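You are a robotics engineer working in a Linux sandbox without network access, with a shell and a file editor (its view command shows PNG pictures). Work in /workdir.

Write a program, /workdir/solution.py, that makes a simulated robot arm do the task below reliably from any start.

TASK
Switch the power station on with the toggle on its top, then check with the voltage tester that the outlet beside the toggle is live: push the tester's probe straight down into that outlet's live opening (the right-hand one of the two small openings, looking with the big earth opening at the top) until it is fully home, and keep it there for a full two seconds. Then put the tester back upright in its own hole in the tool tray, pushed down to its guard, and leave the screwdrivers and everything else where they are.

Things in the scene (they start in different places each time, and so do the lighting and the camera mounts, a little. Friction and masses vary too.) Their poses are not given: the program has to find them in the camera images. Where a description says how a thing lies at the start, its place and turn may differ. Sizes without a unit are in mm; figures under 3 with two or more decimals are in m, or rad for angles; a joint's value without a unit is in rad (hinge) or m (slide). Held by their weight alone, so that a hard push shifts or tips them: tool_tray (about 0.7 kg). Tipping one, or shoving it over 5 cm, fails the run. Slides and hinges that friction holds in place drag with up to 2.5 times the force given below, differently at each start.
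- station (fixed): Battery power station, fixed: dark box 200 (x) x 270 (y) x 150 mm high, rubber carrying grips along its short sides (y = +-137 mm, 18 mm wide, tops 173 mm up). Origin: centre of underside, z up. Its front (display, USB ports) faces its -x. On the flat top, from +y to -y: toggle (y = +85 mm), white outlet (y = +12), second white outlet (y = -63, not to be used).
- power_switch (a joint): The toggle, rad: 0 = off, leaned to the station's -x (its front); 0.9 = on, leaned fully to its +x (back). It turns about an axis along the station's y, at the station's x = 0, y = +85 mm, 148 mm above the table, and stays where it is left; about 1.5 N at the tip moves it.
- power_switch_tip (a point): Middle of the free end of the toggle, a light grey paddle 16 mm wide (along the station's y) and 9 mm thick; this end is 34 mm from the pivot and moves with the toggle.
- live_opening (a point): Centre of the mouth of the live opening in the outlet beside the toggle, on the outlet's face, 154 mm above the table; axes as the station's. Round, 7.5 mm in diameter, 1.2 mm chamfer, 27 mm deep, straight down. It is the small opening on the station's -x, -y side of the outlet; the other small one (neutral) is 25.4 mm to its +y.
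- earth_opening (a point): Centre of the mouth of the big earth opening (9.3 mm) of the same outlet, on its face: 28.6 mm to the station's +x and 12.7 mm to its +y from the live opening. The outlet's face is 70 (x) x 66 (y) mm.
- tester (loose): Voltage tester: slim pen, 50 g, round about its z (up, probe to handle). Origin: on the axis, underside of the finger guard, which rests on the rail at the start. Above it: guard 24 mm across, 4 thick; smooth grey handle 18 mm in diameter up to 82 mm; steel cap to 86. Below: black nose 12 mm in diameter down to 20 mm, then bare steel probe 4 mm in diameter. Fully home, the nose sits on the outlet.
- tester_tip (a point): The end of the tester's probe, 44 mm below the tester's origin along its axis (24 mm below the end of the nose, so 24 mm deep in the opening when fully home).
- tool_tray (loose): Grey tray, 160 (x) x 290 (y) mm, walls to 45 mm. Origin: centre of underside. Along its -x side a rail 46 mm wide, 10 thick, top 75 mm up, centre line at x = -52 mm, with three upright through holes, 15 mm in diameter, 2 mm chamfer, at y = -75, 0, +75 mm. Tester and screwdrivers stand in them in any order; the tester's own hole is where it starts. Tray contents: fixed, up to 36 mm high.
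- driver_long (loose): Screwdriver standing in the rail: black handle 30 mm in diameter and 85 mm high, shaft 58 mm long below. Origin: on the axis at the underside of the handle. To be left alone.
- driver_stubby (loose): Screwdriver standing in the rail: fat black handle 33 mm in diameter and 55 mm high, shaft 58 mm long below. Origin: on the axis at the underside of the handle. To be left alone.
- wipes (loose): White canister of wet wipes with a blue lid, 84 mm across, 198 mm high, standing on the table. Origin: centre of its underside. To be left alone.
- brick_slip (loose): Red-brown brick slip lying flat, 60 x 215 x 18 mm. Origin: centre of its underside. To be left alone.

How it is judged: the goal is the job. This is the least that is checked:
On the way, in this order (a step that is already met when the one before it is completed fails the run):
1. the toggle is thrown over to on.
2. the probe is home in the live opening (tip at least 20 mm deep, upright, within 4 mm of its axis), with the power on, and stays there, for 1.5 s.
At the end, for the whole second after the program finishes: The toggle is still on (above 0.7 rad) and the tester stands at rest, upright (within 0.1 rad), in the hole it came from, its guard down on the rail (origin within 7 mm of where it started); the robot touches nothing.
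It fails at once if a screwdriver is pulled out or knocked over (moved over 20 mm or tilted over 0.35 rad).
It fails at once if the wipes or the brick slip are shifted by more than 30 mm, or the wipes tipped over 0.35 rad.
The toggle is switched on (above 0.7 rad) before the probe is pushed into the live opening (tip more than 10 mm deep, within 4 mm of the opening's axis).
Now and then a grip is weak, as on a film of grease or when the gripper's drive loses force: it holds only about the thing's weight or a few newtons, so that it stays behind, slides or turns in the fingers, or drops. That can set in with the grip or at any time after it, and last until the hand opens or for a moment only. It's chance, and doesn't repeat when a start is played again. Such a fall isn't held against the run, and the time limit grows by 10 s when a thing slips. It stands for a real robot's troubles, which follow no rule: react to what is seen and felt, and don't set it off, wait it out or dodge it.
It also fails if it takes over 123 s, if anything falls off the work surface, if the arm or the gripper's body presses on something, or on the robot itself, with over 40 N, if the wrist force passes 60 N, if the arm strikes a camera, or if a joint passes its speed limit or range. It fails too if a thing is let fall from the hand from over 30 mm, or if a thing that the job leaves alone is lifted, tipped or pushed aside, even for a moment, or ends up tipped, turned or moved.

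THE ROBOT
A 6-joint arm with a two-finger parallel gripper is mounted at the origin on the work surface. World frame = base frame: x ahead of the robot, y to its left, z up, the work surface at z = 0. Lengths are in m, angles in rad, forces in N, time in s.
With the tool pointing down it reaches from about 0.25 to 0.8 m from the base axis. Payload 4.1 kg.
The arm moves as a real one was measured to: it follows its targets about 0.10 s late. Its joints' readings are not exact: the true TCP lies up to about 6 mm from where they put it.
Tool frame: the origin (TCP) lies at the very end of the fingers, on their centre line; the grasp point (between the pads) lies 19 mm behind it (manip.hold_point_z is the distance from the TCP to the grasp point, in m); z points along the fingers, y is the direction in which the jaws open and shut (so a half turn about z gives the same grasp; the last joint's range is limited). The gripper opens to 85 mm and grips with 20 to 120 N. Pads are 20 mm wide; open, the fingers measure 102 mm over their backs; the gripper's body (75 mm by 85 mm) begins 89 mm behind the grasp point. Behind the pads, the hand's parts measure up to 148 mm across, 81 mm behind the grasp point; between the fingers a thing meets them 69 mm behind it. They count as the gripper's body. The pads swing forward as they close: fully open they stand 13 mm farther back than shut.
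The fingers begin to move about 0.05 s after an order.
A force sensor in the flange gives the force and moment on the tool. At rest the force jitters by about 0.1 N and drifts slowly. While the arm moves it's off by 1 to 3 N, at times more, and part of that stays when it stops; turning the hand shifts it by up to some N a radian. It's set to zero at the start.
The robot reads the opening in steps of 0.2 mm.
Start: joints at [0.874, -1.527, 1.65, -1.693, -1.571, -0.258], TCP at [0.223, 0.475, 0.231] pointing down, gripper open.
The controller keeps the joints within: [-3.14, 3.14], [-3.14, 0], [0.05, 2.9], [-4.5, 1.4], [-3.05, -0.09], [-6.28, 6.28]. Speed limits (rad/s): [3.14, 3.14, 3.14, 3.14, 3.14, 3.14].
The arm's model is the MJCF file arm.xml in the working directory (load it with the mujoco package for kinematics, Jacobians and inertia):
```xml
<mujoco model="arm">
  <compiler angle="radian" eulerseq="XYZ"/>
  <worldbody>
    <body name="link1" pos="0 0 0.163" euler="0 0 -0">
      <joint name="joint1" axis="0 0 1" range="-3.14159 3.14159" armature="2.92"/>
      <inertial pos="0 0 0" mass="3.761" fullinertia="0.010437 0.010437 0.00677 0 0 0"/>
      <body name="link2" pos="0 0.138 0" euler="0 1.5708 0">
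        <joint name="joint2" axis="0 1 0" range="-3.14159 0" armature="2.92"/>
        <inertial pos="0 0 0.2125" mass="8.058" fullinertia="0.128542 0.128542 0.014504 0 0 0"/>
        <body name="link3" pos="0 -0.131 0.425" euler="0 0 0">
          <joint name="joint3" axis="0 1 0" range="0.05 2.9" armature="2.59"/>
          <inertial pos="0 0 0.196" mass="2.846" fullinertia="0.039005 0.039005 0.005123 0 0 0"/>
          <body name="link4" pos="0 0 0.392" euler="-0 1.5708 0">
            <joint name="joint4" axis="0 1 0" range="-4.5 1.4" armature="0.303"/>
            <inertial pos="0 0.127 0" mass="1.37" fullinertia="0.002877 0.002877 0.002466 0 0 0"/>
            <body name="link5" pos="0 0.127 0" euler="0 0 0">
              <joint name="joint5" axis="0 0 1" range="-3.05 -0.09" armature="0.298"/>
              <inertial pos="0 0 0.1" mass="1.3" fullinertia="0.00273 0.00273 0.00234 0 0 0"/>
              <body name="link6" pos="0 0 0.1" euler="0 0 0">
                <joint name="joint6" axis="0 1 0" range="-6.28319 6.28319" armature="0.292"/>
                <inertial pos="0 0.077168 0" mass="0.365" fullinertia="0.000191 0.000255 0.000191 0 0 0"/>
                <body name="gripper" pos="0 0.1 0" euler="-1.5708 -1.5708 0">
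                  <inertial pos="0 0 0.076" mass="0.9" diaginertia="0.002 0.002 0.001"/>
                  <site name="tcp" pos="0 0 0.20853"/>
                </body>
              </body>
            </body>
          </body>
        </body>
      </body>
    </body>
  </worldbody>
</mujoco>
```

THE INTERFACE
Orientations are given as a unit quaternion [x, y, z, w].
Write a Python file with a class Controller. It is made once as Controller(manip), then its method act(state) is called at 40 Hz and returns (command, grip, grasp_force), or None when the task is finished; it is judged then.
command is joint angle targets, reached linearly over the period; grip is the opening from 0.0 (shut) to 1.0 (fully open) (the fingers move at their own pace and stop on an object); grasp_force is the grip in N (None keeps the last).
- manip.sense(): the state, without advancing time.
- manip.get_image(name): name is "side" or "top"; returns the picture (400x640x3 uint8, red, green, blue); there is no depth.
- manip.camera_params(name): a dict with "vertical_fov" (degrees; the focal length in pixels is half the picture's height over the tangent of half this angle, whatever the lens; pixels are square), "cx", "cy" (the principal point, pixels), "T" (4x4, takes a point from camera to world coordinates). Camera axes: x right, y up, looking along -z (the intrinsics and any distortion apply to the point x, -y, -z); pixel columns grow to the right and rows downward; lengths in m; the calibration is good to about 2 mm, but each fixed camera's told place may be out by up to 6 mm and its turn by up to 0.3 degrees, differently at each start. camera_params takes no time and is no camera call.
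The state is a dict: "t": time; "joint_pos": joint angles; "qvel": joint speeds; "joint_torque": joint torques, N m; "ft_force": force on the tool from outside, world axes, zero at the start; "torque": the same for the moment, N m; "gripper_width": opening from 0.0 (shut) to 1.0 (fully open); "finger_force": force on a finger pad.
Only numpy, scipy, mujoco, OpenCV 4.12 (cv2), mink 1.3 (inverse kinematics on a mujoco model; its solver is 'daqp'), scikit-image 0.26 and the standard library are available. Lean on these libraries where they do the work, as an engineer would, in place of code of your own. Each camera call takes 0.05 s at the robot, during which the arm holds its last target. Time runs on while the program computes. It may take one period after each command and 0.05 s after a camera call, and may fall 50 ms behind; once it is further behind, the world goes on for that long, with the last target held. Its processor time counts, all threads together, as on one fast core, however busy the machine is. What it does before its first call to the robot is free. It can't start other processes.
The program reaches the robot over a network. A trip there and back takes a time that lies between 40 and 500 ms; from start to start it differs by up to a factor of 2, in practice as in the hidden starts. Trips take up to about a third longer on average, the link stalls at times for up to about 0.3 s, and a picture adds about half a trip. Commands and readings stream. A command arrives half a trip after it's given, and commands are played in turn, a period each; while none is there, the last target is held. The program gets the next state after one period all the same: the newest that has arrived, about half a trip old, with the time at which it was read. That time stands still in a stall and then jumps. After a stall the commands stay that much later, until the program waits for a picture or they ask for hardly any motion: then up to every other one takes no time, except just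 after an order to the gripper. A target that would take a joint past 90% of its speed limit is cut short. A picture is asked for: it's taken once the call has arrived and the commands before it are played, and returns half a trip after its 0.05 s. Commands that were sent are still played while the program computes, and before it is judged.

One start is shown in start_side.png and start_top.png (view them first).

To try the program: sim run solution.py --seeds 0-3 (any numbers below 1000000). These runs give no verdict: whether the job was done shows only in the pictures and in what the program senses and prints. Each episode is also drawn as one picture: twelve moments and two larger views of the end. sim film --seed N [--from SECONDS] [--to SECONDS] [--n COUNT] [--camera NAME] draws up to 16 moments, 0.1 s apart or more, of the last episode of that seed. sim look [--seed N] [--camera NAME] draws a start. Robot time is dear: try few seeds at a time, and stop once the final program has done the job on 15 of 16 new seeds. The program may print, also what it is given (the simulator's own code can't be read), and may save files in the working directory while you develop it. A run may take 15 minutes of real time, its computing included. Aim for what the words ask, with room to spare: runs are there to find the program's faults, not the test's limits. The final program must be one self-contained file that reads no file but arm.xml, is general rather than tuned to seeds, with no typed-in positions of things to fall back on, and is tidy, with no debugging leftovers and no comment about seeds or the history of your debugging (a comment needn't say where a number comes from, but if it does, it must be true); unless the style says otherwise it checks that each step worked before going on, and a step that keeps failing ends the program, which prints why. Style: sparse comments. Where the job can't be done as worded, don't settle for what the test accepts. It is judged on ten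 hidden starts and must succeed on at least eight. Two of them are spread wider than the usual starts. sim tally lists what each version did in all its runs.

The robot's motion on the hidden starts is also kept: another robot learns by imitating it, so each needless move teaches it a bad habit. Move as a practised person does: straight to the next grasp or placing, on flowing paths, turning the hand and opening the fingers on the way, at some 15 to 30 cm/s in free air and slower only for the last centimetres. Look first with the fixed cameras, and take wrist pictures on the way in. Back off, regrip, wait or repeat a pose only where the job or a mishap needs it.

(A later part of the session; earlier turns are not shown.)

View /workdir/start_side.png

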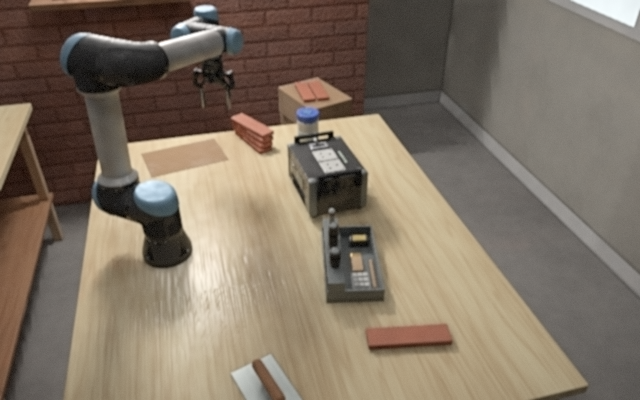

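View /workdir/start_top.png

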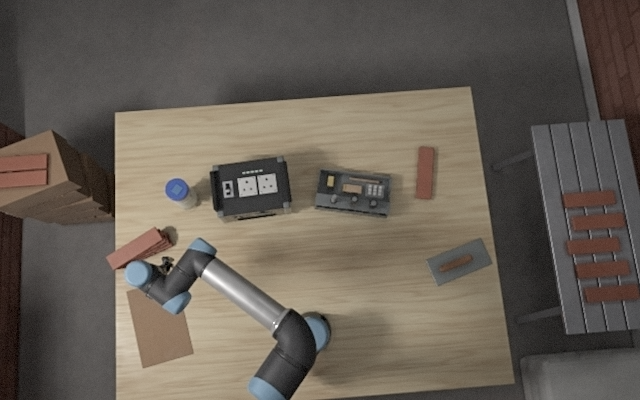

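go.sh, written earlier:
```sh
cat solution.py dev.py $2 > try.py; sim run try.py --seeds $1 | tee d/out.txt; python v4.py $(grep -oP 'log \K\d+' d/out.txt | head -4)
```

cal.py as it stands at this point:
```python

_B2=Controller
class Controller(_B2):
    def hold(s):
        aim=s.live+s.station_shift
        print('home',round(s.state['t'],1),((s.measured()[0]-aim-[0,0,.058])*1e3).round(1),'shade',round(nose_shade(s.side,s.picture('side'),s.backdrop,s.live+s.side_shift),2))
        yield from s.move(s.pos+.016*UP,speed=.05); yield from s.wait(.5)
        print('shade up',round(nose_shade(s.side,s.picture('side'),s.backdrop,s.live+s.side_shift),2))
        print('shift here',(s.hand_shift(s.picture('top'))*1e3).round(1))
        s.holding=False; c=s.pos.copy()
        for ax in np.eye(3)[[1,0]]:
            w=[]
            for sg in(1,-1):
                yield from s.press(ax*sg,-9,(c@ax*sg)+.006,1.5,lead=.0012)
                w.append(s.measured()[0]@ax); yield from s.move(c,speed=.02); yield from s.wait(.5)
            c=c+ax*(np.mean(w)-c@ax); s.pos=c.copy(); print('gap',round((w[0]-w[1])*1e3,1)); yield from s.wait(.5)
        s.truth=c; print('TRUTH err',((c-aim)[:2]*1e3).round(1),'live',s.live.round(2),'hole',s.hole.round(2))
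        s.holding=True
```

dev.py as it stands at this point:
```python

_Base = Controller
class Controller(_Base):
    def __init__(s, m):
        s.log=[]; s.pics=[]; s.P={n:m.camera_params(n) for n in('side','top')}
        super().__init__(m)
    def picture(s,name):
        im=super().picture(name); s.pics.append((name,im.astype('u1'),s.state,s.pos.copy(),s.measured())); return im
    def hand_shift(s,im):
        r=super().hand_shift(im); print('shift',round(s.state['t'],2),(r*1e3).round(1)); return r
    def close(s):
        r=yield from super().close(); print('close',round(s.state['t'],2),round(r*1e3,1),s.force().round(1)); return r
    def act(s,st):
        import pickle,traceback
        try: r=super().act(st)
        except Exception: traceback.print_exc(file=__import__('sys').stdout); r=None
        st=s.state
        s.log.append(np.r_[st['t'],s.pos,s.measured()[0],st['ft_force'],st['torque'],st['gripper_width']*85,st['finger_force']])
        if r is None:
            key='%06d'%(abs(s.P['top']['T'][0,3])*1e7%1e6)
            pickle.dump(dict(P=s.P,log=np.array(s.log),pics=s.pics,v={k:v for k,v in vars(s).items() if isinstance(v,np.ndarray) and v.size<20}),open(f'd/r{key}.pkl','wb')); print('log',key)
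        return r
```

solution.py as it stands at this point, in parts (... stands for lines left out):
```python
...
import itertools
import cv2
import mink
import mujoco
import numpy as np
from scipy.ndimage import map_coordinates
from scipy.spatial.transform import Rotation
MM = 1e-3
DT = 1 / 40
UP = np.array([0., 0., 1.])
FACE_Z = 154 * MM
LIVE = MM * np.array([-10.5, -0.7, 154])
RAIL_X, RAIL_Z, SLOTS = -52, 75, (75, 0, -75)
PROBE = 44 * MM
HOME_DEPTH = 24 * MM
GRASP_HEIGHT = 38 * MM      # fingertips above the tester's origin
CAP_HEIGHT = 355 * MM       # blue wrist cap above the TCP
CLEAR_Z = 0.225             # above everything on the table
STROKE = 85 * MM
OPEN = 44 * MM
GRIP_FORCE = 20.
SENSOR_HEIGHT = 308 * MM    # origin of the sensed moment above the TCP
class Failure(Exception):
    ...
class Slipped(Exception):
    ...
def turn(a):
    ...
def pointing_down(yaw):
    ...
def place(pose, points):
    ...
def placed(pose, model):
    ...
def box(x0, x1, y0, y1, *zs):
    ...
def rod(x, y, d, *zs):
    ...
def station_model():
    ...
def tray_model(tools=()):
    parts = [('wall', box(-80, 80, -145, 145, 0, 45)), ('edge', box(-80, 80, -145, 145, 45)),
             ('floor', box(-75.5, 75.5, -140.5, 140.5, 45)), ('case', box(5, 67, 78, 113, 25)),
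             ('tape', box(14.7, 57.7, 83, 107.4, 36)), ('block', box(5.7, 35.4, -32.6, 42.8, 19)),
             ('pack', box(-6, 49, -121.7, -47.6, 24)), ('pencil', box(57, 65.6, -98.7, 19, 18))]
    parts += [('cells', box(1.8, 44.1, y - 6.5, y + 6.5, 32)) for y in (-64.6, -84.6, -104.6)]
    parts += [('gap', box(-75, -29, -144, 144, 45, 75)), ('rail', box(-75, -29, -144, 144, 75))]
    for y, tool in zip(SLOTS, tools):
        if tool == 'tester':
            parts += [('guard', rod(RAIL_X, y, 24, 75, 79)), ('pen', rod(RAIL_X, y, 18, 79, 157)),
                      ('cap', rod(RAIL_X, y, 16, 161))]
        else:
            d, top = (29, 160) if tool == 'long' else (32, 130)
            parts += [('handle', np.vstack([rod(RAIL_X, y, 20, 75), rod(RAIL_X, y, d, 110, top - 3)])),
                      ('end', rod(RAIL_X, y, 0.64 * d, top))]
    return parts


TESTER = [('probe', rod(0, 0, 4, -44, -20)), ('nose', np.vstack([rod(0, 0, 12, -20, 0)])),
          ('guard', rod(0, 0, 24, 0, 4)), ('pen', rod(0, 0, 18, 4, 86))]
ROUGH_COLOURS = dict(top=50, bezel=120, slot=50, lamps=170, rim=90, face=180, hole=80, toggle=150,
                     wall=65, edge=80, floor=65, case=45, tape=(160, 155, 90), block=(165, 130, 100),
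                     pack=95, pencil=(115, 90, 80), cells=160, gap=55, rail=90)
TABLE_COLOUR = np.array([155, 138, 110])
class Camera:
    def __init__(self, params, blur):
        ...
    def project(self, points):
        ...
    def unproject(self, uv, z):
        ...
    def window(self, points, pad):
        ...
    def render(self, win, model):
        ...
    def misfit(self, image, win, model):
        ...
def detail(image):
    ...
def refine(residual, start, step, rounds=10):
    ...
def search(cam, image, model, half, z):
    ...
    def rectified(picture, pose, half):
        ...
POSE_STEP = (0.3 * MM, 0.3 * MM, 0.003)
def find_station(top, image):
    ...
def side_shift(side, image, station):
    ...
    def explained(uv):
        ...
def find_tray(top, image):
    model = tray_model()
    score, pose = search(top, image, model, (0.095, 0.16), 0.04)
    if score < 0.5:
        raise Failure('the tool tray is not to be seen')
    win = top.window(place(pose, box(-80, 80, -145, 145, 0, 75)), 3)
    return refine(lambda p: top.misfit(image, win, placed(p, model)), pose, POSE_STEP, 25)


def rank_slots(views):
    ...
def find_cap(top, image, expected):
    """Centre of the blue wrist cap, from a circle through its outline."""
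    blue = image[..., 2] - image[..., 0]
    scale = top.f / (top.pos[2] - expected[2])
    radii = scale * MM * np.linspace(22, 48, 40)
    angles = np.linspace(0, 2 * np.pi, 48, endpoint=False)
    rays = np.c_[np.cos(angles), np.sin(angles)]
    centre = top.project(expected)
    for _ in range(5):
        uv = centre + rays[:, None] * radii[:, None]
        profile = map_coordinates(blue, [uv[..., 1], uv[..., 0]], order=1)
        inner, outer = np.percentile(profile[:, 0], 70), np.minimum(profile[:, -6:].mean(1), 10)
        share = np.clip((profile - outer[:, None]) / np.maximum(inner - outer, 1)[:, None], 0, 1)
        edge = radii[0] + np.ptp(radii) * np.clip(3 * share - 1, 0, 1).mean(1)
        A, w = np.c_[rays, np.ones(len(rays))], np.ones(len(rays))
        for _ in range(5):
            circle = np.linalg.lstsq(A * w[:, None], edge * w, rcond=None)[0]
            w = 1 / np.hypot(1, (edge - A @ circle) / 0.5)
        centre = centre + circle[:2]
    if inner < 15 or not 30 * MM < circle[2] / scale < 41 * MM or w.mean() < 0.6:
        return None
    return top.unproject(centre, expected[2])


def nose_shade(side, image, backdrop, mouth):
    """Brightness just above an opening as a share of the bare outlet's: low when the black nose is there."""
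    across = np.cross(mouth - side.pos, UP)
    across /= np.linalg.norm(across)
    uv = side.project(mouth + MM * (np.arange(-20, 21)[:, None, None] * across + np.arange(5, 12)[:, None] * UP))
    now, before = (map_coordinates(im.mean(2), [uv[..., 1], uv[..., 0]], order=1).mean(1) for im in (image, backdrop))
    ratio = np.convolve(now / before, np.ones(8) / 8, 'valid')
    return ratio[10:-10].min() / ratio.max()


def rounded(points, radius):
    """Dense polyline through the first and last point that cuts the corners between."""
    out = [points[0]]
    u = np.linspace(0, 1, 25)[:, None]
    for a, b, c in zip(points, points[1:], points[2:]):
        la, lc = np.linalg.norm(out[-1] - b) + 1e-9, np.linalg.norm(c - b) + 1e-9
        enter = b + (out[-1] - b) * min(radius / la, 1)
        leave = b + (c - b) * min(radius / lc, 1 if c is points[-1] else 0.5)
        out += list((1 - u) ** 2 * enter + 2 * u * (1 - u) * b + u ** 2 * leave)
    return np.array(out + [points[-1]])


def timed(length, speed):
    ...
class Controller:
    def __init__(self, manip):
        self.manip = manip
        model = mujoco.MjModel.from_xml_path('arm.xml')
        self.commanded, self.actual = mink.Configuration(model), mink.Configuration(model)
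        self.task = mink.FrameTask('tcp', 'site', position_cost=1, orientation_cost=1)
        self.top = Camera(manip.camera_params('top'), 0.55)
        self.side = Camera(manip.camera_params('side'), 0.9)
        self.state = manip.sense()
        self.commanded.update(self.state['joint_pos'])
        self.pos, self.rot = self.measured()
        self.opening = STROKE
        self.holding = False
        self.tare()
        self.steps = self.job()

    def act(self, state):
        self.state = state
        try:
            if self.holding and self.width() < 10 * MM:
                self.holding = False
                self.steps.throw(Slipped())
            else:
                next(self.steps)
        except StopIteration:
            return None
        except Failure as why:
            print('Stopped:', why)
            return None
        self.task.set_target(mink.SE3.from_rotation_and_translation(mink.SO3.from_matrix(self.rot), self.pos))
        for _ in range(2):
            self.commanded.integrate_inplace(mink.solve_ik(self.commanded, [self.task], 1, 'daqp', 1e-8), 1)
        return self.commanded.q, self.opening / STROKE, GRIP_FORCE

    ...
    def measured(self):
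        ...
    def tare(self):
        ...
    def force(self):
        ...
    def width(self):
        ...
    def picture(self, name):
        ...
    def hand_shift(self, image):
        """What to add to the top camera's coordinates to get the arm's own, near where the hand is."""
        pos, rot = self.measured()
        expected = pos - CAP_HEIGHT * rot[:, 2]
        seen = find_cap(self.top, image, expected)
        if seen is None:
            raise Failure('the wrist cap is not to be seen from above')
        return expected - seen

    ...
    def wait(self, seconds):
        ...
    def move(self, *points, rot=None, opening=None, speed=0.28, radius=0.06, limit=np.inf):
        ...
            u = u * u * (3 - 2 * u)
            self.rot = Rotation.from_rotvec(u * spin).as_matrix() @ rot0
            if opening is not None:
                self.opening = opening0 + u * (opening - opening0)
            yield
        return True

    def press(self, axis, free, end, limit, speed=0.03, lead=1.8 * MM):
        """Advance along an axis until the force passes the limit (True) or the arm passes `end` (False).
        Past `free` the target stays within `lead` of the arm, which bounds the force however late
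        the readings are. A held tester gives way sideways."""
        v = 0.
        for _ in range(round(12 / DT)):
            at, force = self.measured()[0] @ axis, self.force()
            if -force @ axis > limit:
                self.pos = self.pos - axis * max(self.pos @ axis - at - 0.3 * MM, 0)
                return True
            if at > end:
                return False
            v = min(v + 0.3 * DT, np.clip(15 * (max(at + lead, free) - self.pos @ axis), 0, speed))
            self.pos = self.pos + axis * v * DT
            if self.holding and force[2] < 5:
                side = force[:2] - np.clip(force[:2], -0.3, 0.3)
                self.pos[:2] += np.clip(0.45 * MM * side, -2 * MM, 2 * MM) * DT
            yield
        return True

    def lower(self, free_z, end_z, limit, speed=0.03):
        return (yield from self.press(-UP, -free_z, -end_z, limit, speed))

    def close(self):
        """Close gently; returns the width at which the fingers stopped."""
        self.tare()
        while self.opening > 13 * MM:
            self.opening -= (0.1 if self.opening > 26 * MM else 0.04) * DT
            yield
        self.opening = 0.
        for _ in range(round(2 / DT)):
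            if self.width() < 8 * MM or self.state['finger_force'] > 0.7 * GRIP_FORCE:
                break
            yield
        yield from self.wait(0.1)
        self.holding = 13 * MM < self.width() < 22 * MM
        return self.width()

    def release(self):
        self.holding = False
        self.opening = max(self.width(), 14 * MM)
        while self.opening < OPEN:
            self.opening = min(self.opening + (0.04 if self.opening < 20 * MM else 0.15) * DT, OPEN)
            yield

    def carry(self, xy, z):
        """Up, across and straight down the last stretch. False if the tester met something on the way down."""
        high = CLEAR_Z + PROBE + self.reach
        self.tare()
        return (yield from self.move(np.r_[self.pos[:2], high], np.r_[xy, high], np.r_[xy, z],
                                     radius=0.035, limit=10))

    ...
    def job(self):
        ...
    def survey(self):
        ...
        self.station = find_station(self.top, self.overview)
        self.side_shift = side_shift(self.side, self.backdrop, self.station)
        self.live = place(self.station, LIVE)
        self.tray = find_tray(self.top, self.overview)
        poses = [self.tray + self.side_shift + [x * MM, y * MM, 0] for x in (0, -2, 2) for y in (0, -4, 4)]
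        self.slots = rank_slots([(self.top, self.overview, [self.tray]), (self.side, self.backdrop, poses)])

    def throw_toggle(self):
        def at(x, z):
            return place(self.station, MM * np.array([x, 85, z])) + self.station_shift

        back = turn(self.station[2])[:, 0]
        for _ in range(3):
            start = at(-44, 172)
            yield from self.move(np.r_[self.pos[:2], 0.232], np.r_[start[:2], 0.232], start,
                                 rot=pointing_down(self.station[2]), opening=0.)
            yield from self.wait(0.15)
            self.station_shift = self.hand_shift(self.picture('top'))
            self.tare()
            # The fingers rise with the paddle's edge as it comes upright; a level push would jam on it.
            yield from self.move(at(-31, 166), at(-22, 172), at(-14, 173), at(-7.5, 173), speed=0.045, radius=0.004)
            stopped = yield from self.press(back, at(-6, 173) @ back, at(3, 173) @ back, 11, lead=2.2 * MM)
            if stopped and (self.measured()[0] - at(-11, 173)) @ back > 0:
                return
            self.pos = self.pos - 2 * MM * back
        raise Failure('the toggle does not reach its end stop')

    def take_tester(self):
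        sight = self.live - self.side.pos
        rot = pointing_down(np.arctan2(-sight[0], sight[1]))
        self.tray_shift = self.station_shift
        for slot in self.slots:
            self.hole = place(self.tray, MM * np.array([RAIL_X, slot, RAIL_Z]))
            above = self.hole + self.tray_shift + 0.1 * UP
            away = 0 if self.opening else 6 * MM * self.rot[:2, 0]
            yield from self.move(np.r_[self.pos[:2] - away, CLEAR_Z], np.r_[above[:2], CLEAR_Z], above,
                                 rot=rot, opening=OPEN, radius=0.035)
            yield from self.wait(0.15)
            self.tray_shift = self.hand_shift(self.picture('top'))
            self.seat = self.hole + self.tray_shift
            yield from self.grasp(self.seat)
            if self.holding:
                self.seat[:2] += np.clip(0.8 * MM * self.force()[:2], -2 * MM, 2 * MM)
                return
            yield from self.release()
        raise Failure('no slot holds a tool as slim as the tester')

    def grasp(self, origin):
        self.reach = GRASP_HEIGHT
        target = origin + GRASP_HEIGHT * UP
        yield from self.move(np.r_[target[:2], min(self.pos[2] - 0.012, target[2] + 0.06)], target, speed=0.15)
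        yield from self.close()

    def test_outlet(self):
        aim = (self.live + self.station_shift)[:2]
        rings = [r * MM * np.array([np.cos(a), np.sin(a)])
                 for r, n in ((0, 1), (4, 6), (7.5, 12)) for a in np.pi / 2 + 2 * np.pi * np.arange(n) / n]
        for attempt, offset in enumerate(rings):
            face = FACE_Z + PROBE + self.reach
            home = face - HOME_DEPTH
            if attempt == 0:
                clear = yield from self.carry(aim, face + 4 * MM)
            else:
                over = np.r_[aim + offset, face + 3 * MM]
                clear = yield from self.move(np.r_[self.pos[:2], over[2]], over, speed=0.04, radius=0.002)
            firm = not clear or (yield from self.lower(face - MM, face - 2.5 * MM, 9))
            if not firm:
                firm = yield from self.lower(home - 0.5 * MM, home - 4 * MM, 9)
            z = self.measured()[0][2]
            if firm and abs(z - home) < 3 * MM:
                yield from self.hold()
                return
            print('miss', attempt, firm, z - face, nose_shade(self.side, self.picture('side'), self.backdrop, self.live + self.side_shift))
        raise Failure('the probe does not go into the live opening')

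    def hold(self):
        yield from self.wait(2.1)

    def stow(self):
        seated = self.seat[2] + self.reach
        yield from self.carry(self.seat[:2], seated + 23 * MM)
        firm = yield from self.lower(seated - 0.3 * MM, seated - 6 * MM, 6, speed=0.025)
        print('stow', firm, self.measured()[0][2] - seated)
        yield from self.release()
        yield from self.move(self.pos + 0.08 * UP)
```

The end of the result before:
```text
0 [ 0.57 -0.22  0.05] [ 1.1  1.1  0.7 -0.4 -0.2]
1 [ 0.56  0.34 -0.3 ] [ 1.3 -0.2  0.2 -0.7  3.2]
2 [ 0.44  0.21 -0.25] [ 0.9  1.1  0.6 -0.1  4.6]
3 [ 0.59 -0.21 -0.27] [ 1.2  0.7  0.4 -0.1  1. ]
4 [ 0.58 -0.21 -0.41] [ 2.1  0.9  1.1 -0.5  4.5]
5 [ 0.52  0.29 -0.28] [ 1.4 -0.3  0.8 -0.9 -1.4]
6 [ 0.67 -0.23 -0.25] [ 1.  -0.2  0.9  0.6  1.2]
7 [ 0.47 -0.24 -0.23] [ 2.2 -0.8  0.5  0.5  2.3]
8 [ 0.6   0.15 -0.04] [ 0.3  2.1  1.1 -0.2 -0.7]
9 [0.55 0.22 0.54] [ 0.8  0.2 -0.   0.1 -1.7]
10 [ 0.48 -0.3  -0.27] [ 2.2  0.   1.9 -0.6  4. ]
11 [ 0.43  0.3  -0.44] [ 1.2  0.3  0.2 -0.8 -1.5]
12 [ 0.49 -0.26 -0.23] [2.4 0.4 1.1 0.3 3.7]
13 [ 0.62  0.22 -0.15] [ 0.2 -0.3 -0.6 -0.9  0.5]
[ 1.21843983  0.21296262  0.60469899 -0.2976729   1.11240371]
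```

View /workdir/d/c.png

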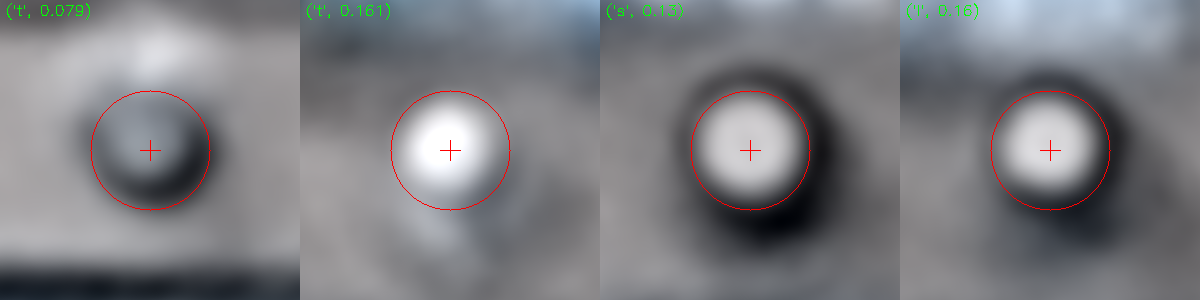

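```bash
cd /workdir; python - <<'E'
s=open('solution.py').read()
def rep(a,b):
    global s
    assert s.count(a)==1,a
    s=s.replace(a,b)
def between(a,b,new):
    global s
    i=s.index(a);j=s.index(b,i) if b else len(s);s=s[:i]+new+s[j:]
rep("box(5, 67, 78, 113, 25)","box(4, 66, 78, 113, 25)");rep("box(14.7, 57.7,","box(13.5, 56.5,");rep("box(5.7, 35.4,","box(4.5, 34.2,")
rep("box(-6, 49,","box(-7, 48,");rep("box(57, 65.6,","box(56, 64.4,");rep("box(1.8, 44.1,","box(0.6, 42.9,")
rep('''    return top.unproject(centre, expected[2])
''','''    return centre_cap(top, image, top.unproject(centre, expected[2]))


def centre_cap(top, image, centre):
    """Refine the cap's centre on the shading of its bevel, which does not depend on the background."""
    flat = 26 * MM
    r, a = MM * np.linspace(20, 33, 14), np.arange(48)[:, None] * np.pi / 24
    surface = np.dstack([r * np.cos(a), r * np.sin(a), -0.5 * np.maximum(r - flat, 0) + 0 * a])
    bevel = np.logaddexp(0, (r - flat) / (0.8 * MM))
    shades = [np.cos(k * a) * bevel for k in range(4)] + [np.sin(k * a) * bevel for k in (1, 2, 3)]
    basis = np.linalg.qr(np.dstack([np.ones_like(shades[0])] + shades).reshape(-1, 8))[0]
    win = top.window(centre + surface.reshape(-1, 3), 6)
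    grey = cv2.cvtColor(image[win], cv2.COLOR_RGB2GRAY)

    def residual(shift):
        uv = top.project(centre + np.r_[shift, 0] + surface).reshape(-1, 2) - (win[1].start, win[0].start)
        seen = map_coordinates(grey, uv.T[::-1])
        return seen - basis @ (basis.T @ seen)

    return centre + np.r_[np.clip(refine(residual, (0, 0), (0.2 * MM, 0.2 * MM), 20), -6 * MM, 6 * MM), 0]
''')
between("def nose_shade","def rounded",'''def shade_profile(side, image, backdrop, mouth, heights):
    """Brightness above an opening as a share of the bare outlet's, every 0.5 mm across the line of sight."""
    across = np.cross(mouth - side.pos, UP)
    across /= np.linalg.norm(across)
    offsets = MM * np.linspace(-22, 22, 89)
    points = mouth + offsets[:, None, None] * across + MM * np.array(heights)[:, None] * UP
    win = side.window(points.reshape(-1, 3), 6)
    uv = side.project(points) - (win[1].start, win[0].start)
    now, before = (map_coordinates(im[win].mean(2), [uv[..., 1], uv[..., 0]]).mean(1) for im in (image, backdrop))
    return offsets[:, None] * across, now / before


def probe_offset(side, image, backdrop, mouth):
    """Sideways offset of the hovering probe, a thin dark line on the white outlet; None if not seen."""
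    offsets, shade = shade_profile(side, image, backdrop, mouth, range(7, 19))
    dip = (shade[:-20] + shade[20:]) / 2 - shade[10:-10]
    return offsets[10 + dip.argmax(), :2] if dip.max() > 0.04 else None


def nose_shade(side, image, backdrop, mouth):
    shade = np.convolve(shade_profile(side, image, backdrop, mouth, range(5, 12))[1], np.ones(15) / 15, 'valid')
    return shade[25:-25].min() / shade.max()


def rings(spacing, count):
    """Search offsets: the middle, then rings around it."""
    return [np.zeros(2)] + [k * spacing * np.array([np.sin(a), -np.cos(a)])
                            for k in range(1, count + 1) for a in np.pi * np.arange(6 * k) / (3 * k)]


''')
rep("        return expected - seen\n","        return expected - seen + CAP_BIAS\n")
rep("CLEAR_Z =","CAP_BIAS = MM * np.array([1.2, -2.0, 0])\nCLEAR_Z =")
rep("            if -force @ axis > limit:","            if -force @ axis > limit + (np.linalg.norm(force[:2]) if self.holding else 0):")
rep("if self.holding and force[2] < 5:","if self.holding:")
rep("np.clip(0.45 * MM * side, -2 * MM, 2 * MM)","np.clip(0.45 * MM * side, -2.5 * MM, 2.5 * MM)")
between("    def test_outlet","    def hold",'''    def test_outlet(self):
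        mouth = self.live + self.side_shift
        aim = (self.live + self.station_shift)[:2]
        face = FACE_Z + PROBE + self.reach
        yield from self.carry(aim, face + 4 * MM)
        yield from self.wait(0.1)
        offset = probe_offset(self.side, self.picture('side'), self.backdrop, mouth)
        print('line', offset)
        if offset is not None:
            aim = aim - offset
        self.aim = aim
        self.tare()
        for attempt, offset in enumerate(rings(3.8 * MM, 2)):
            home = face - HOME_DEPTH
            over = np.r_[aim + offset, face + 2.5 * MM]
            yield from self.move(np.r_[self.pos[:2], max(self.pos[2], over[2])], over, speed=0.04, radius=0.002)
            firm = yield from self.lower(face - MM, face - 2.5 * MM, 9)
            if not firm:
                firm = yield from self.lower(home - 0.5 * MM, home - 4 * MM, 9)
            z = self.measured()[0][2]
            if firm and abs(z - home) < 3 * MM:
                yield from self.hold()
                return
            print('miss', attempt, firm, z - face, nose_shade(self.side, self.picture('side'), self.backdrop, mouth))
        raise Failure('the probe does not go into the live opening')

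''')
open('solution.py','w').write(s)
c=open('cal.py').read()
c=c.replace("""        print('shade up',round(nose_shade(s.side,s.picture('side'),s.backdrop,s.live+s.side_shift),2))
        print('shift here',(s.hand_shift(s.picture('top'))*1e3).round(1))
""","""        for _ in range(60):
            if np.linalg.norm(s.force()[:2])<.4: break
            s.pos=s.pos+np.r_[np.clip(s.force()[:2],-1,1)*.002*DT,0]; yield
""").replace("print('TRUTH err',((c-aim)[:2]*1e3).round(1),","print('TRUTH err',((c-aim)[:2]*1e3).round(1),'after line',((c[:2]-s.aim)*1e3).round(1),")
open('cal.py','w').write(c)
E
bash go.sh 6-11 cal.py
```

```text
seed 6: ran (35.04 s, 1.04 s of it while the program computed)
  peaks (forces smoothed over 0.04 s; joint_speed as a share of its limit): {'wrist_N': 19.86, 'joint_speed': 0.35}
  printed:
    shift 0.28 [ 1.5 -3.4  0. ]
    shift 4.28 [ 1.  -2.3  0. ]
    shift 9.57 [-0.2 -1.5  0. ]
    close 11.24 16.9 [-0.2  0.  -0.5]
    line [ 0.0009704 -0.0002415]
    home 17.7 [-0.7  0.2 -1.3] shade 0.34
    gap 4.4
    gap 4.6
    TRUTH err [-0.8  1.3] after line [0.1 1. ] live [0.53 0.19 0.15] hole [ 0.64 -0.14  0.08]
    stow True -4.7585590801563216e-05
    log 009418
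seed 7: ran (33.45 s, 1.05 s of it while the program computed)
  peaks (forces smoothed over 0.04 s; joint_speed as a share of its limit): {'wrist_N': 20.42, 'joint_speed': 0.24}
  printed:
    shift 0.38 [-0.6 -1.5  0. ]
    shift 5.34 [-3.7 -1.2  0. ]
    shift 9.28 [-3.2 -1.8  0. ]
    close 10.92 16.9 [-0.2 -0.1  1.5]
    line [ 0.00190843 -0.00059824]
    home 16.8 [-1.7  0.5 -0.6] shade 0.38
    gap 4.3
    gap 4.6
    TRUTH err [-2.6 -0.1] after line [-0.7 -0.7] live [ 0.52 -0.18  0.15] hole [0.55 0.15 0.08]
    stow True -2.5086563444604026e-05
    log 613932
seed 8: ran (31.92 s, 1.02 s of it while the program computed)
  peaks (forces smoothed over 0.04 s; joint_speed as a share of its limit): {'wrist_N': 23.81, 'joint_speed': 0.3}
  printed:
    shift 0.27 [0.6 1.4 0. ]
    shift 4.06 [ 0.2  3.2 -0. ]
    shift 9.03 [-0.3  5.   0. ]
    close 10.53 16.9 [-0.3 -0.   1. ]
    line [ 0.00097619 -0.00021693]
    home 16.1 [-0.7  0.2  0.6] shade 0.41
    gap 4.4
    gap 4.7
    TRUTH err [-1.2  0.1] after line [-0.2 -0.1] live [0.52 0.22 0.15] hole [ 0.44 -0.16  0.08]
    stow True 4.484845835694973e-05
    log 936141
seed 9: ran (33.9 s, 1.02 s of it while the program computed)
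  peaks (forces smoothed over 0.04 s; joint_speed as a share of its limit): {'wrist_N': 24.09, 'joint_speed': 0.36}
  printed:
    shift 0.33 [-7. -6.  0.]
    shift 5.18 [-7.9 -3.   0. ]
    shift 9.91 [-7.4 -4.1  0. ]
    close 11.47 16.9 [-0.1  0.2  2.5]
    line None
    home 17.5 [ 0.2 -0.1  0.2] shade 0.52
    gap 3.3
    gap 4.7
    TRUTH err [-1.7 -0.2] after line [-1.7 -0.2] live [ 0.55 -0.18  0.15] hole [0.47 0.26 0.08]
    stow True -4.030020929340905e-05
    log 735527
seed 10: ran (33.12 s, 1.07 s of it while the program computed)
  peaks (forces smoothed over 0.04 s; joint_speed as a share of its limit): {'wrist_N': 23.73, 'joint_speed': 0.37}
  printed:
    shift 0.22 [ 0.  -6.3  0. ]
    shift 4.14 [-0.8 -5.4 -0. ]
    shift 9.57 [ 0.5 -5.2  0. ]
    close 11.06 16.9 [-0.2 -2.2  0.9]
    line [-0.0009688   0.00024784]
    home 17.0 [ 1.3 -0.3  0.4] shade 0.52
    gap 4.4
    gap 4.8
    TRUTH err [ 0.1 -1. ] after line [-0.8 -0.8] live [0.57 0.19 0.15] hole [ 0.45 -0.21  0.08]
    stow True -0.00012963884823069538
    log 000655
seed 11: ran (34.23 s, 1.08 s of it while the program computed)
  peaks (forces smoothed over 0.04 s; joint_speed as a share of its limit): {'wrist_N': 21.47, 'joint_speed': 0.4}
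  printed:
    shift 0.28 [ 9.4 -3.   0. ]
    shift 4.42 [ 8.3 -2.7  0. ]
    shift 10.09 [ 6.3 -0.7 -0. ]
    close 11.63 16.9 [-0.2  0.   2.2]
    line [ 0.00097715 -0.00021256]
    home 17.9 [-0.7  0.2 -0.3] shade 0.52
    gap 4.0
    gap 4.8
    TRUTH err [-0.3  0.5] after line [0.7 0.3] live [0.49 0.2  0.15] hole [ 0.42 -0.32  0.08]
    stow True 1.3085220886166482e-05
    log 701484
seed 6 drawn, picture: /workdir/pics/film_28_6.png
seed 7 drawn, picture: /workdir/pics/film_28_7.png
seed 8 drawn, picture: /workdir/pics/film_28_8.png
seed 9 drawn, picture: /workdir/pics/film_28_9.png
seed 10 drawn, picture: /workdir/pics/film_28_10.png
seed 11 drawn, picture: /workdir/pics/film_28_11.png
6 run
```

```bash
cd /workdir; python - <<'E'
s=open('solution.py').read()
def rep(a,b):
    global s
    assert s.count(a)==1,a
    s=s.replace(a,b)
def between(a,b,new):
    global s
    i=s.index(a);j=s.index(b,i) if b else len(s);s=s[:i]+new+s[j:]
rep("""    if score < 0.5:
        raise Failure('the tool tray is not to be seen')
""","""    if score < 0.45:
        return None
""")
rep("""def nose_shade(side, image, backdrop, mouth):
""","""def nose_shade(side, image, backdrop, mouth):
    \"\"\"Brightness just above the opening relative to its surroundings: low when the black nose is there.\"\"\"
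""")
rep("""        self.opening = STROKE
""","""        self.velocity = np.zeros(3)
        self.opening = STROKE
""")
rep("""        self.state = state
        try:
            if self.holding and self.width() < 10 * MM:""","""        self.state = state
        before = self.pos.copy()
        try:
            if self.holding and self.width() < 12 * MM:""")
rep("""        self.task.set_target(""","""        self.velocity = (self.pos - before) / DT
        self.task.set_target(""")
rep("""    # Motion
""","""    def arm_cover(self):
        \"\"\"Pixels of the top picture that the forearm and wrist may hide.\"\"\"
        self.measured()
        joints = [self.actual.data.body(f'link{i}').xpos for i in (3, 4, 5, 6)]
        ball = rod(0, 0, 125, -40, 55)
        links = [('arm', np.vstack([a + ball, b + ball])) for a, b in zip(joints, joints[1:])]
        return self.top.render(np.s_[0:400, 0:640], links)[..., 0] > 0.1

    def nose_is_home(self):
        return nose_shade(self.side, self.picture('side'), self.backdrop, self.live + self.side_shift) < 0.64

    # Motion
""")
rep("""    def press(self""","""    def brake(self):
        v = self.velocity
        for share in np.linspace(1, 0, 2 + int(np.linalg.norm(v) / (2 * DT)))[1:]:
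            self.pos = self.pos + share * v * DT
            yield

    def press(self""")
rep("round(12 / DT)","round(20 / DT)")
between("    def close(self)","    def release",'''    def close(self):
        self.tare()
        while self.opening > 13 * MM:
            self.opening -= (0.1 if self.opening > 26 * MM else 0.04) * DT
            yield
        self.opening = 0.
        for _ in range(round(1.2 / DT)):
            if self.width() < 8 * MM or self.state['finger_force'] > 0.7 * GRIP_FORCE:
                break
            yield
        yield from self.wait(0.1)
        self.holding = 13 * MM < self.width() < 22 * MM

''')
between("    def carry(self","    def throw_toggle",'''    def grasp(self, origin):
        """Take the standing tester from above, or afresh if the fingers are already around it."""
        yield from self.release()
        self.reach = GRASP_HEIGHT
        target = origin + GRASP_HEIGHT * UP
        if self.pos[2] > target[2] + 0.055:
            yield from self.move(np.r_[target[:2], self.pos[2] - 0.012], target, speed=0.15, radius=0.012)
        else:
            yield from self.move(target, speed=0.1)
        yield from self.close()

    def carry(self, xy, z):
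        """Up, across and straight down. False if the tester met something on the way."""
        high = CLEAR_Z + PROBE + self.reach
        self.tare()
        if np.linalg.norm(self.pos[:2] - xy) < 6 * MM:
            return True
        clear = yield from self.move(np.r_[self.pos[:2], high], np.r_[xy, high], np.r_[xy, z], radius=0.035, limit=25)
        if not clear:
            yield from self.wait(0.8)
        return clear

    # The job

    def job(self):
        self.survey()
        yield from self.throw_toggle()
        yield from self.take_tester()
        tested = False
        for _ in range(4):
            try:
                if not tested:
                    yield from self.test_outlet()
                    tested = True
                yield from self.stow()
                return
            except Slipped:
                yield from self.recover()
        raise Failure('the tester keeps slipping from the fingers')

    def survey(self):
        self.overview = self.picture('top')
        self.hidden = self.arm_cover()
        self.station_shift = self.hand_shift(self.overview)
        self.backdrop = self.picture('side')
        self.station = find_station(self.top, self.overview)
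        self.side_shift = side_shift(self.side, self.backdrop, self.station)
        self.live = place(self.station, LIVE)
        self.slots = self.find_tools(self.overview, self.hidden)

    def find_tools(self, image, hidden):
        """Rank the rail's slots; None unless the tray is in clear view."""
        self.tray = find_tray(self.top, image)
        if self.tray is None:
            return None
        uv = self.top.project(place(self.tray, np.vstack([rod(RAIL_X, y, 36, RAIL_Z) for y in SLOTS]))).astype(int)
        if hidden[uv[:, 1], uv[:, 0]].any():
            return None
        poses = [self.tray + self.side_shift + [x * MM, y * MM, 0] for x in (0, -2, 2) for y in (0, -4, 4)]
        return rank_slots([(self.top, image, [self.tray]), (self.side, self.backdrop, poses)])

''')
rep("""            self.station_shift = self.hand_shift(self.picture('top'))
""","""            image = self.picture('top')
            self.station_shift = self.hand_shift(image)
            if self.slots is None:
                self.slots = self.find_tools(np.where(self.hidden[..., None], image, self.overview),
                                             self.hidden & self.arm_cover())
            if self.slots is None:
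                raise Failure('the tool tray is not to be seen')
""")
between("    def take_tester",None,'''    def take_tester(self):
        # With the jaws along the side camera's line of sight, they centre the tester in the
        # direction which that camera cannot judge.
        sight = self.live - self.side.pos
        self.upright = pointing_down(np.arctan2(-sight[0], sight[1]))
        self.tray_shift = self.station_shift
        away = -6 * MM * self.rot[:2, 0]
        for slot in self.slots:
            self.hole = place(self.tray, MM * np.array([RAIL_X, slot, RAIL_Z]))
            above = self.hole + self.tray_shift + 0.105 * UP
            yield from self.move(np.r_[self.pos[:2] + away, CLEAR_Z], np.r_[above[:2], CLEAR_Z], above,
                                 rot=self.upright, opening=OPEN, radius=0.035)
            yield from self.wait(0.15)
            self.tray_shift = self.hand_shift(self.picture('top'))
            self.seat = self.hole + self.tray_shift
            yield from self.grasp(self.seat)
            if self.holding:
                self.seat[:2] += np.clip(0.8 * MM * self.force()[:2], -2 * MM, 2 * MM)
                self.socket = self.live + self.station_shift + (PROBE - HOME_DEPTH) * UP
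                return
            yield from self.release()
            away = 0
        raise Failure('no slot holds a tool as slim as the tester')

    def test_outlet(self):
        hover = FACE_Z + PROBE + self.reach + 4 * MM
        sure = yield from self.carry(self.socket[:2], hover)
        if sure and self.pos[2] > hover - MM:
            yield from self.wait(0.1)
            offset = probe_offset(self.side, self.picture('side'), self.backdrop, self.live + self.side_shift)
            self.tare()
            if offset is not None:
                self.socket[:2] -= offset
                yield from self.move(np.r_[self.socket[:2], hover - 1.5 * MM], speed=0.04)
        spots = [self.socket[:2] + offset for offset in rings(3.8 * MM, 2)]
        for spot in spots[1:]:
            home = self.socket[2] + self.reach
            face = home + HOME_DEPTH
            firm = yield from self.lower(face - MM if sure else np.inf, face - 2.5 * MM, 9)
            if not firm:
                firm = yield from self.lower(home - 0.5 * MM if sure else np.inf, home - 4 * MM, 9)
            at = self.measured()[0]
            if sure and firm and abs(at[2] - home) < 3 * MM or self.nose_is_home():
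                self.socket[:2] = at[:2]
                if firm:
                    self.reach = at[2] - self.socket[2]
                    yield from self.wait(2.1)
                    return
                yield from self.regrasp(self.socket)
            else:
                self.reach += at[2] - face
                yield from self.hop(spot)
            sure = True
        raise Failure('the probe does not go home in the live opening')

    def stow(self):
        sure = yield from self.carry(self.seat[:2], self.seat[2] + self.reach + 23 * MM)
        for offset in rings(7 * MM, 1)[1:]:
            seated = self.seat[2] + self.reach
            firm = yield from self.lower(seated - 0.3 * MM if sure else np.inf, seated - 6 * MM, 6, speed=0.025)
            short = self.measured()[0][2] - seated
            sure = short < PROBE - 4 * MM
            if firm and abs(short) < 3 * MM:
                yield from self.release()
                yield from self.move(self.pos + 0.08 * UP)
                return
            if sure:
                yield from self.regrasp(self.seat)
            else:
                yield from self.hop(self.seat[:2] + offset)
        raise Failure('the tester does not seat in its hole')

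    def hop(self, xy):
        z = self.pos[2] + 4 * MM
        yield from self.move(np.r_[self.pos[:2], z], np.r_[xy, z], speed=0.04, radius=0.002)

    def regrasp(self, origin):
        yield from self.grasp(origin)
        if not self.holding:
            raise Slipped()

    def recover(self):
        """The fingers have shut on nothing: take the tester again from wherever it is."""
        lost = self.measured()[0]
        print('slipped', self.state['t'], lost)
        yield from self.brake()
        origin = None
        if np.linalg.norm((lost - self.seat)[:2]) < 0.02:
            origin = self.seat
        elif self.nose_is_home():
            origin = self.socket
        if origin is not None:
            z = max(self.pos[2], origin[2] + 0.105)
            yield from self.move(np.r_[self.pos[:2], z], np.r_[origin[:2], z], opening=OPEN, radius=0.01)
            yield from self.grasp(origin)
        if not self.holding:
            yield from self.wait(1)
            self.picture('side')
            raise Failure('the tester has fallen')
''')
open('solution.py','w').write(s)
d=open('dev.py').read()
d=d.replace("round(r*1e3,1),s.force().round(1)); return r","round(s.width()*1e3,1),s.force().round(1))")
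d=d.replace("    def act(s,st):",'''    def lower(s,*a,**k):
        r=yield from super().lower(*a,**k)
        z=s.measured()[0]; b=s.seat if np.linalg.norm((z-s.seat)[:2])<.05 else s.socket
        print('lower',round(s.state['t'],1),'rail' if b is s.seat else 'outlet',r,((z-b-s.reach*UP)*1e3).round(1),round(s.reach*1e3,1)); return r
    def nose_is_home(s):
        r=super().nose_is_home(); print('look',r,round(nose_shade(s.side,s.pics[-1][1].astype('f4'),s.backdrop,s.live+s.side_shift),2)); return r
    def act(s,st):''')
open('dev.py','w').write(d)
E
cat > inj.py <<'E'

_B3=Controller
import json as _j
class Controller(_B3):
    """fault = (phase, start delay, ticks, opening mm); chosen by camera key"""
    def __init__(s,m):
        super().__init__(m); key='%06d'%(abs(s.P['top']['T'][0,3])*1e7%1e6)
        s.fault=_j.load(open('faults.json')).get(key); s.n=None; s.carries=0; print('fault',s.fault)
    def carry(s,*a):
        s.carries+=1
        if s.fault and s.carries==s.fault[0]: s.n=-int(s.fault[1]*40)
        return (yield from super().carry(*a))
    def act(s,st):
        r=super().act(st)
        if r is not None and s.n is not None:
            s.n+=1
            if s.opening>0 and s.n>0: s.n=None
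            elif 0<s.n<=s.fault[2]: return r[0],s.fault[3]/85,r[2]
            elif s.n>0 and s.fault[2]>100: s.n=None
        return r
E
cat > faults.json <<'E'
{"009418":[1,0.0,24,19.5],"613932":[2,0.0,22,19.5],"936141":[1,0.0,9,19.0],"735527":[2,0.0,8,19.0]}
E
bash go.sh 6-9 inj.py
```

View /workdir/d/a.png

```text
seed 6: ran (31.47 s, 1.05 s of it while the program computed)
  peaks (forces smoothed over 0.04 s; joint_speed as a share of its limit): {'wrist_N': 19.78, 'joint_speed': 0.35}
  printed:
    fault [1, 0.0, 24, 19.5]
    shift 0.28 [ 1.5 -3.4  0. ]
    shift 4.29 [ 1.  -2.3  0. ]
    shift 9.57 [-0.2 -1.6  0. ]
    close 11.25 16.9 [-0.1  0.1  0. ]
    slipped 12.3417 [ 0.6407157  -0.14286737  0.22346463]
    close 16.11 16.9 [-0.1  0.   0.6]
    lower 20.9 outlet False [-0.   0.  21.2] 38.0
    lower 22.6 outlet True [ 0.3  0.  -1.4] 38.0
    lower 28.8 rail True [ 0.8 -0.2  1.1] 36.6
    log 009418
seed 7: ran (30.36 s, 1.04 s of it while the program computed)
  peaks (forces smoothed over 0.04 s; joint_speed as a share of its limit): {'wrist_N': 19.19, 'joint_speed': 0.24}
  printed:
    fault [2, 0.0, 22, 19.5]
    shift 0.38 [-0.6 -1.5  0. ]
    shift 5.33 [-4.1 -1.5 -0. ]
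    shift 9.41 [-3.  -1.6  0. ]
    close 11.03 16.9 [-0.2 -0.1  1.2]
    lower 15.6 outlet False [-0.   0.  21.5] 38.0
    lower 17.1 outlet True [ 0.2 -0.1 -0.6] 38.0
    slipped 20.15 [ 0.51487837 -0.16539322  0.29767982]
    look True 0.38
    close 23.68 16.9 [-0.2  0.1  0.8]
    lower 27.7 rail True [0.2 0.  0.3] 38.0
    log 613932
seed 8: ran (26.42 s, 1.07 s of it while the program computed)
  peaks (forces smoothed over 0.04 s; joint_speed as a share of its limit): {'wrist_N': 51.95, 'joint_speed': 0.3}
  printed:
    fault [1, 0.0, 9, 19.0]
    shift 0.27 [0.6 1.4 0. ]
    shift 4.1 [ 0.   3.1 -0. ]
    shift 9.05 [-0.3  5.1  0. ]
    close 10.57 16.9 [-0.2  0.1  2.3]
    lower 15.0 outlet False [-0.   0.  21.5] 38.0
    lower 15.7 outlet True [-0.   0.   9.7] 38.0
    look True 0.33
    lower 21.7 rail True [-0.2  0.  16. ] 47.7
    close 23.32 16.9 [-0.3  0.1  2. ]
    lower 23.8 rail True [ 0.2 -0.1 -0.1] 38.0
    log 936141
seed 9: ran (28.24 s, 1.07 s of it while the program computed)
  peaks (forces smoothed over 0.04 s; joint_speed as a share of its limit): {'wrist_N': 55.66, 'joint_speed': 0.36}
  printed:
    fault [2, 0.0, 8, 19.0]
    shift 0.33 [-7. -6.  0.]
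    shift 5.22 [-8.4 -3.   0. ]
    shift 10.04 [-7.5 -4.3  0. ]
    close 11.69 16.9 [-0.2  0.1 -0. ]
    lower 16.2 outlet False [-0.   0.  21.4] 38.0
    lower 17.5 outlet True [ 0.2 -0.1  0.1] 38.0
    lower 23.7 rail True [ 0.2 -0.1  5.9] 38.1
    close 25.06 16.9 [-0.2 -0.1  1.5]
    lower 25.5 rail True [ 0.2  0.  -0.1] 38.0
    log 735527
seed 6 drawn, picture: /workdir/pics/film_32_6.png
seed 7 drawn, picture: /workdir/pics/film_32_7.png
seed 8 drawn, picture: /workdir/pics/film_32_8.png
seed 9 drawn, picture: /workdir/pics/film_32_9.png
4 run
```

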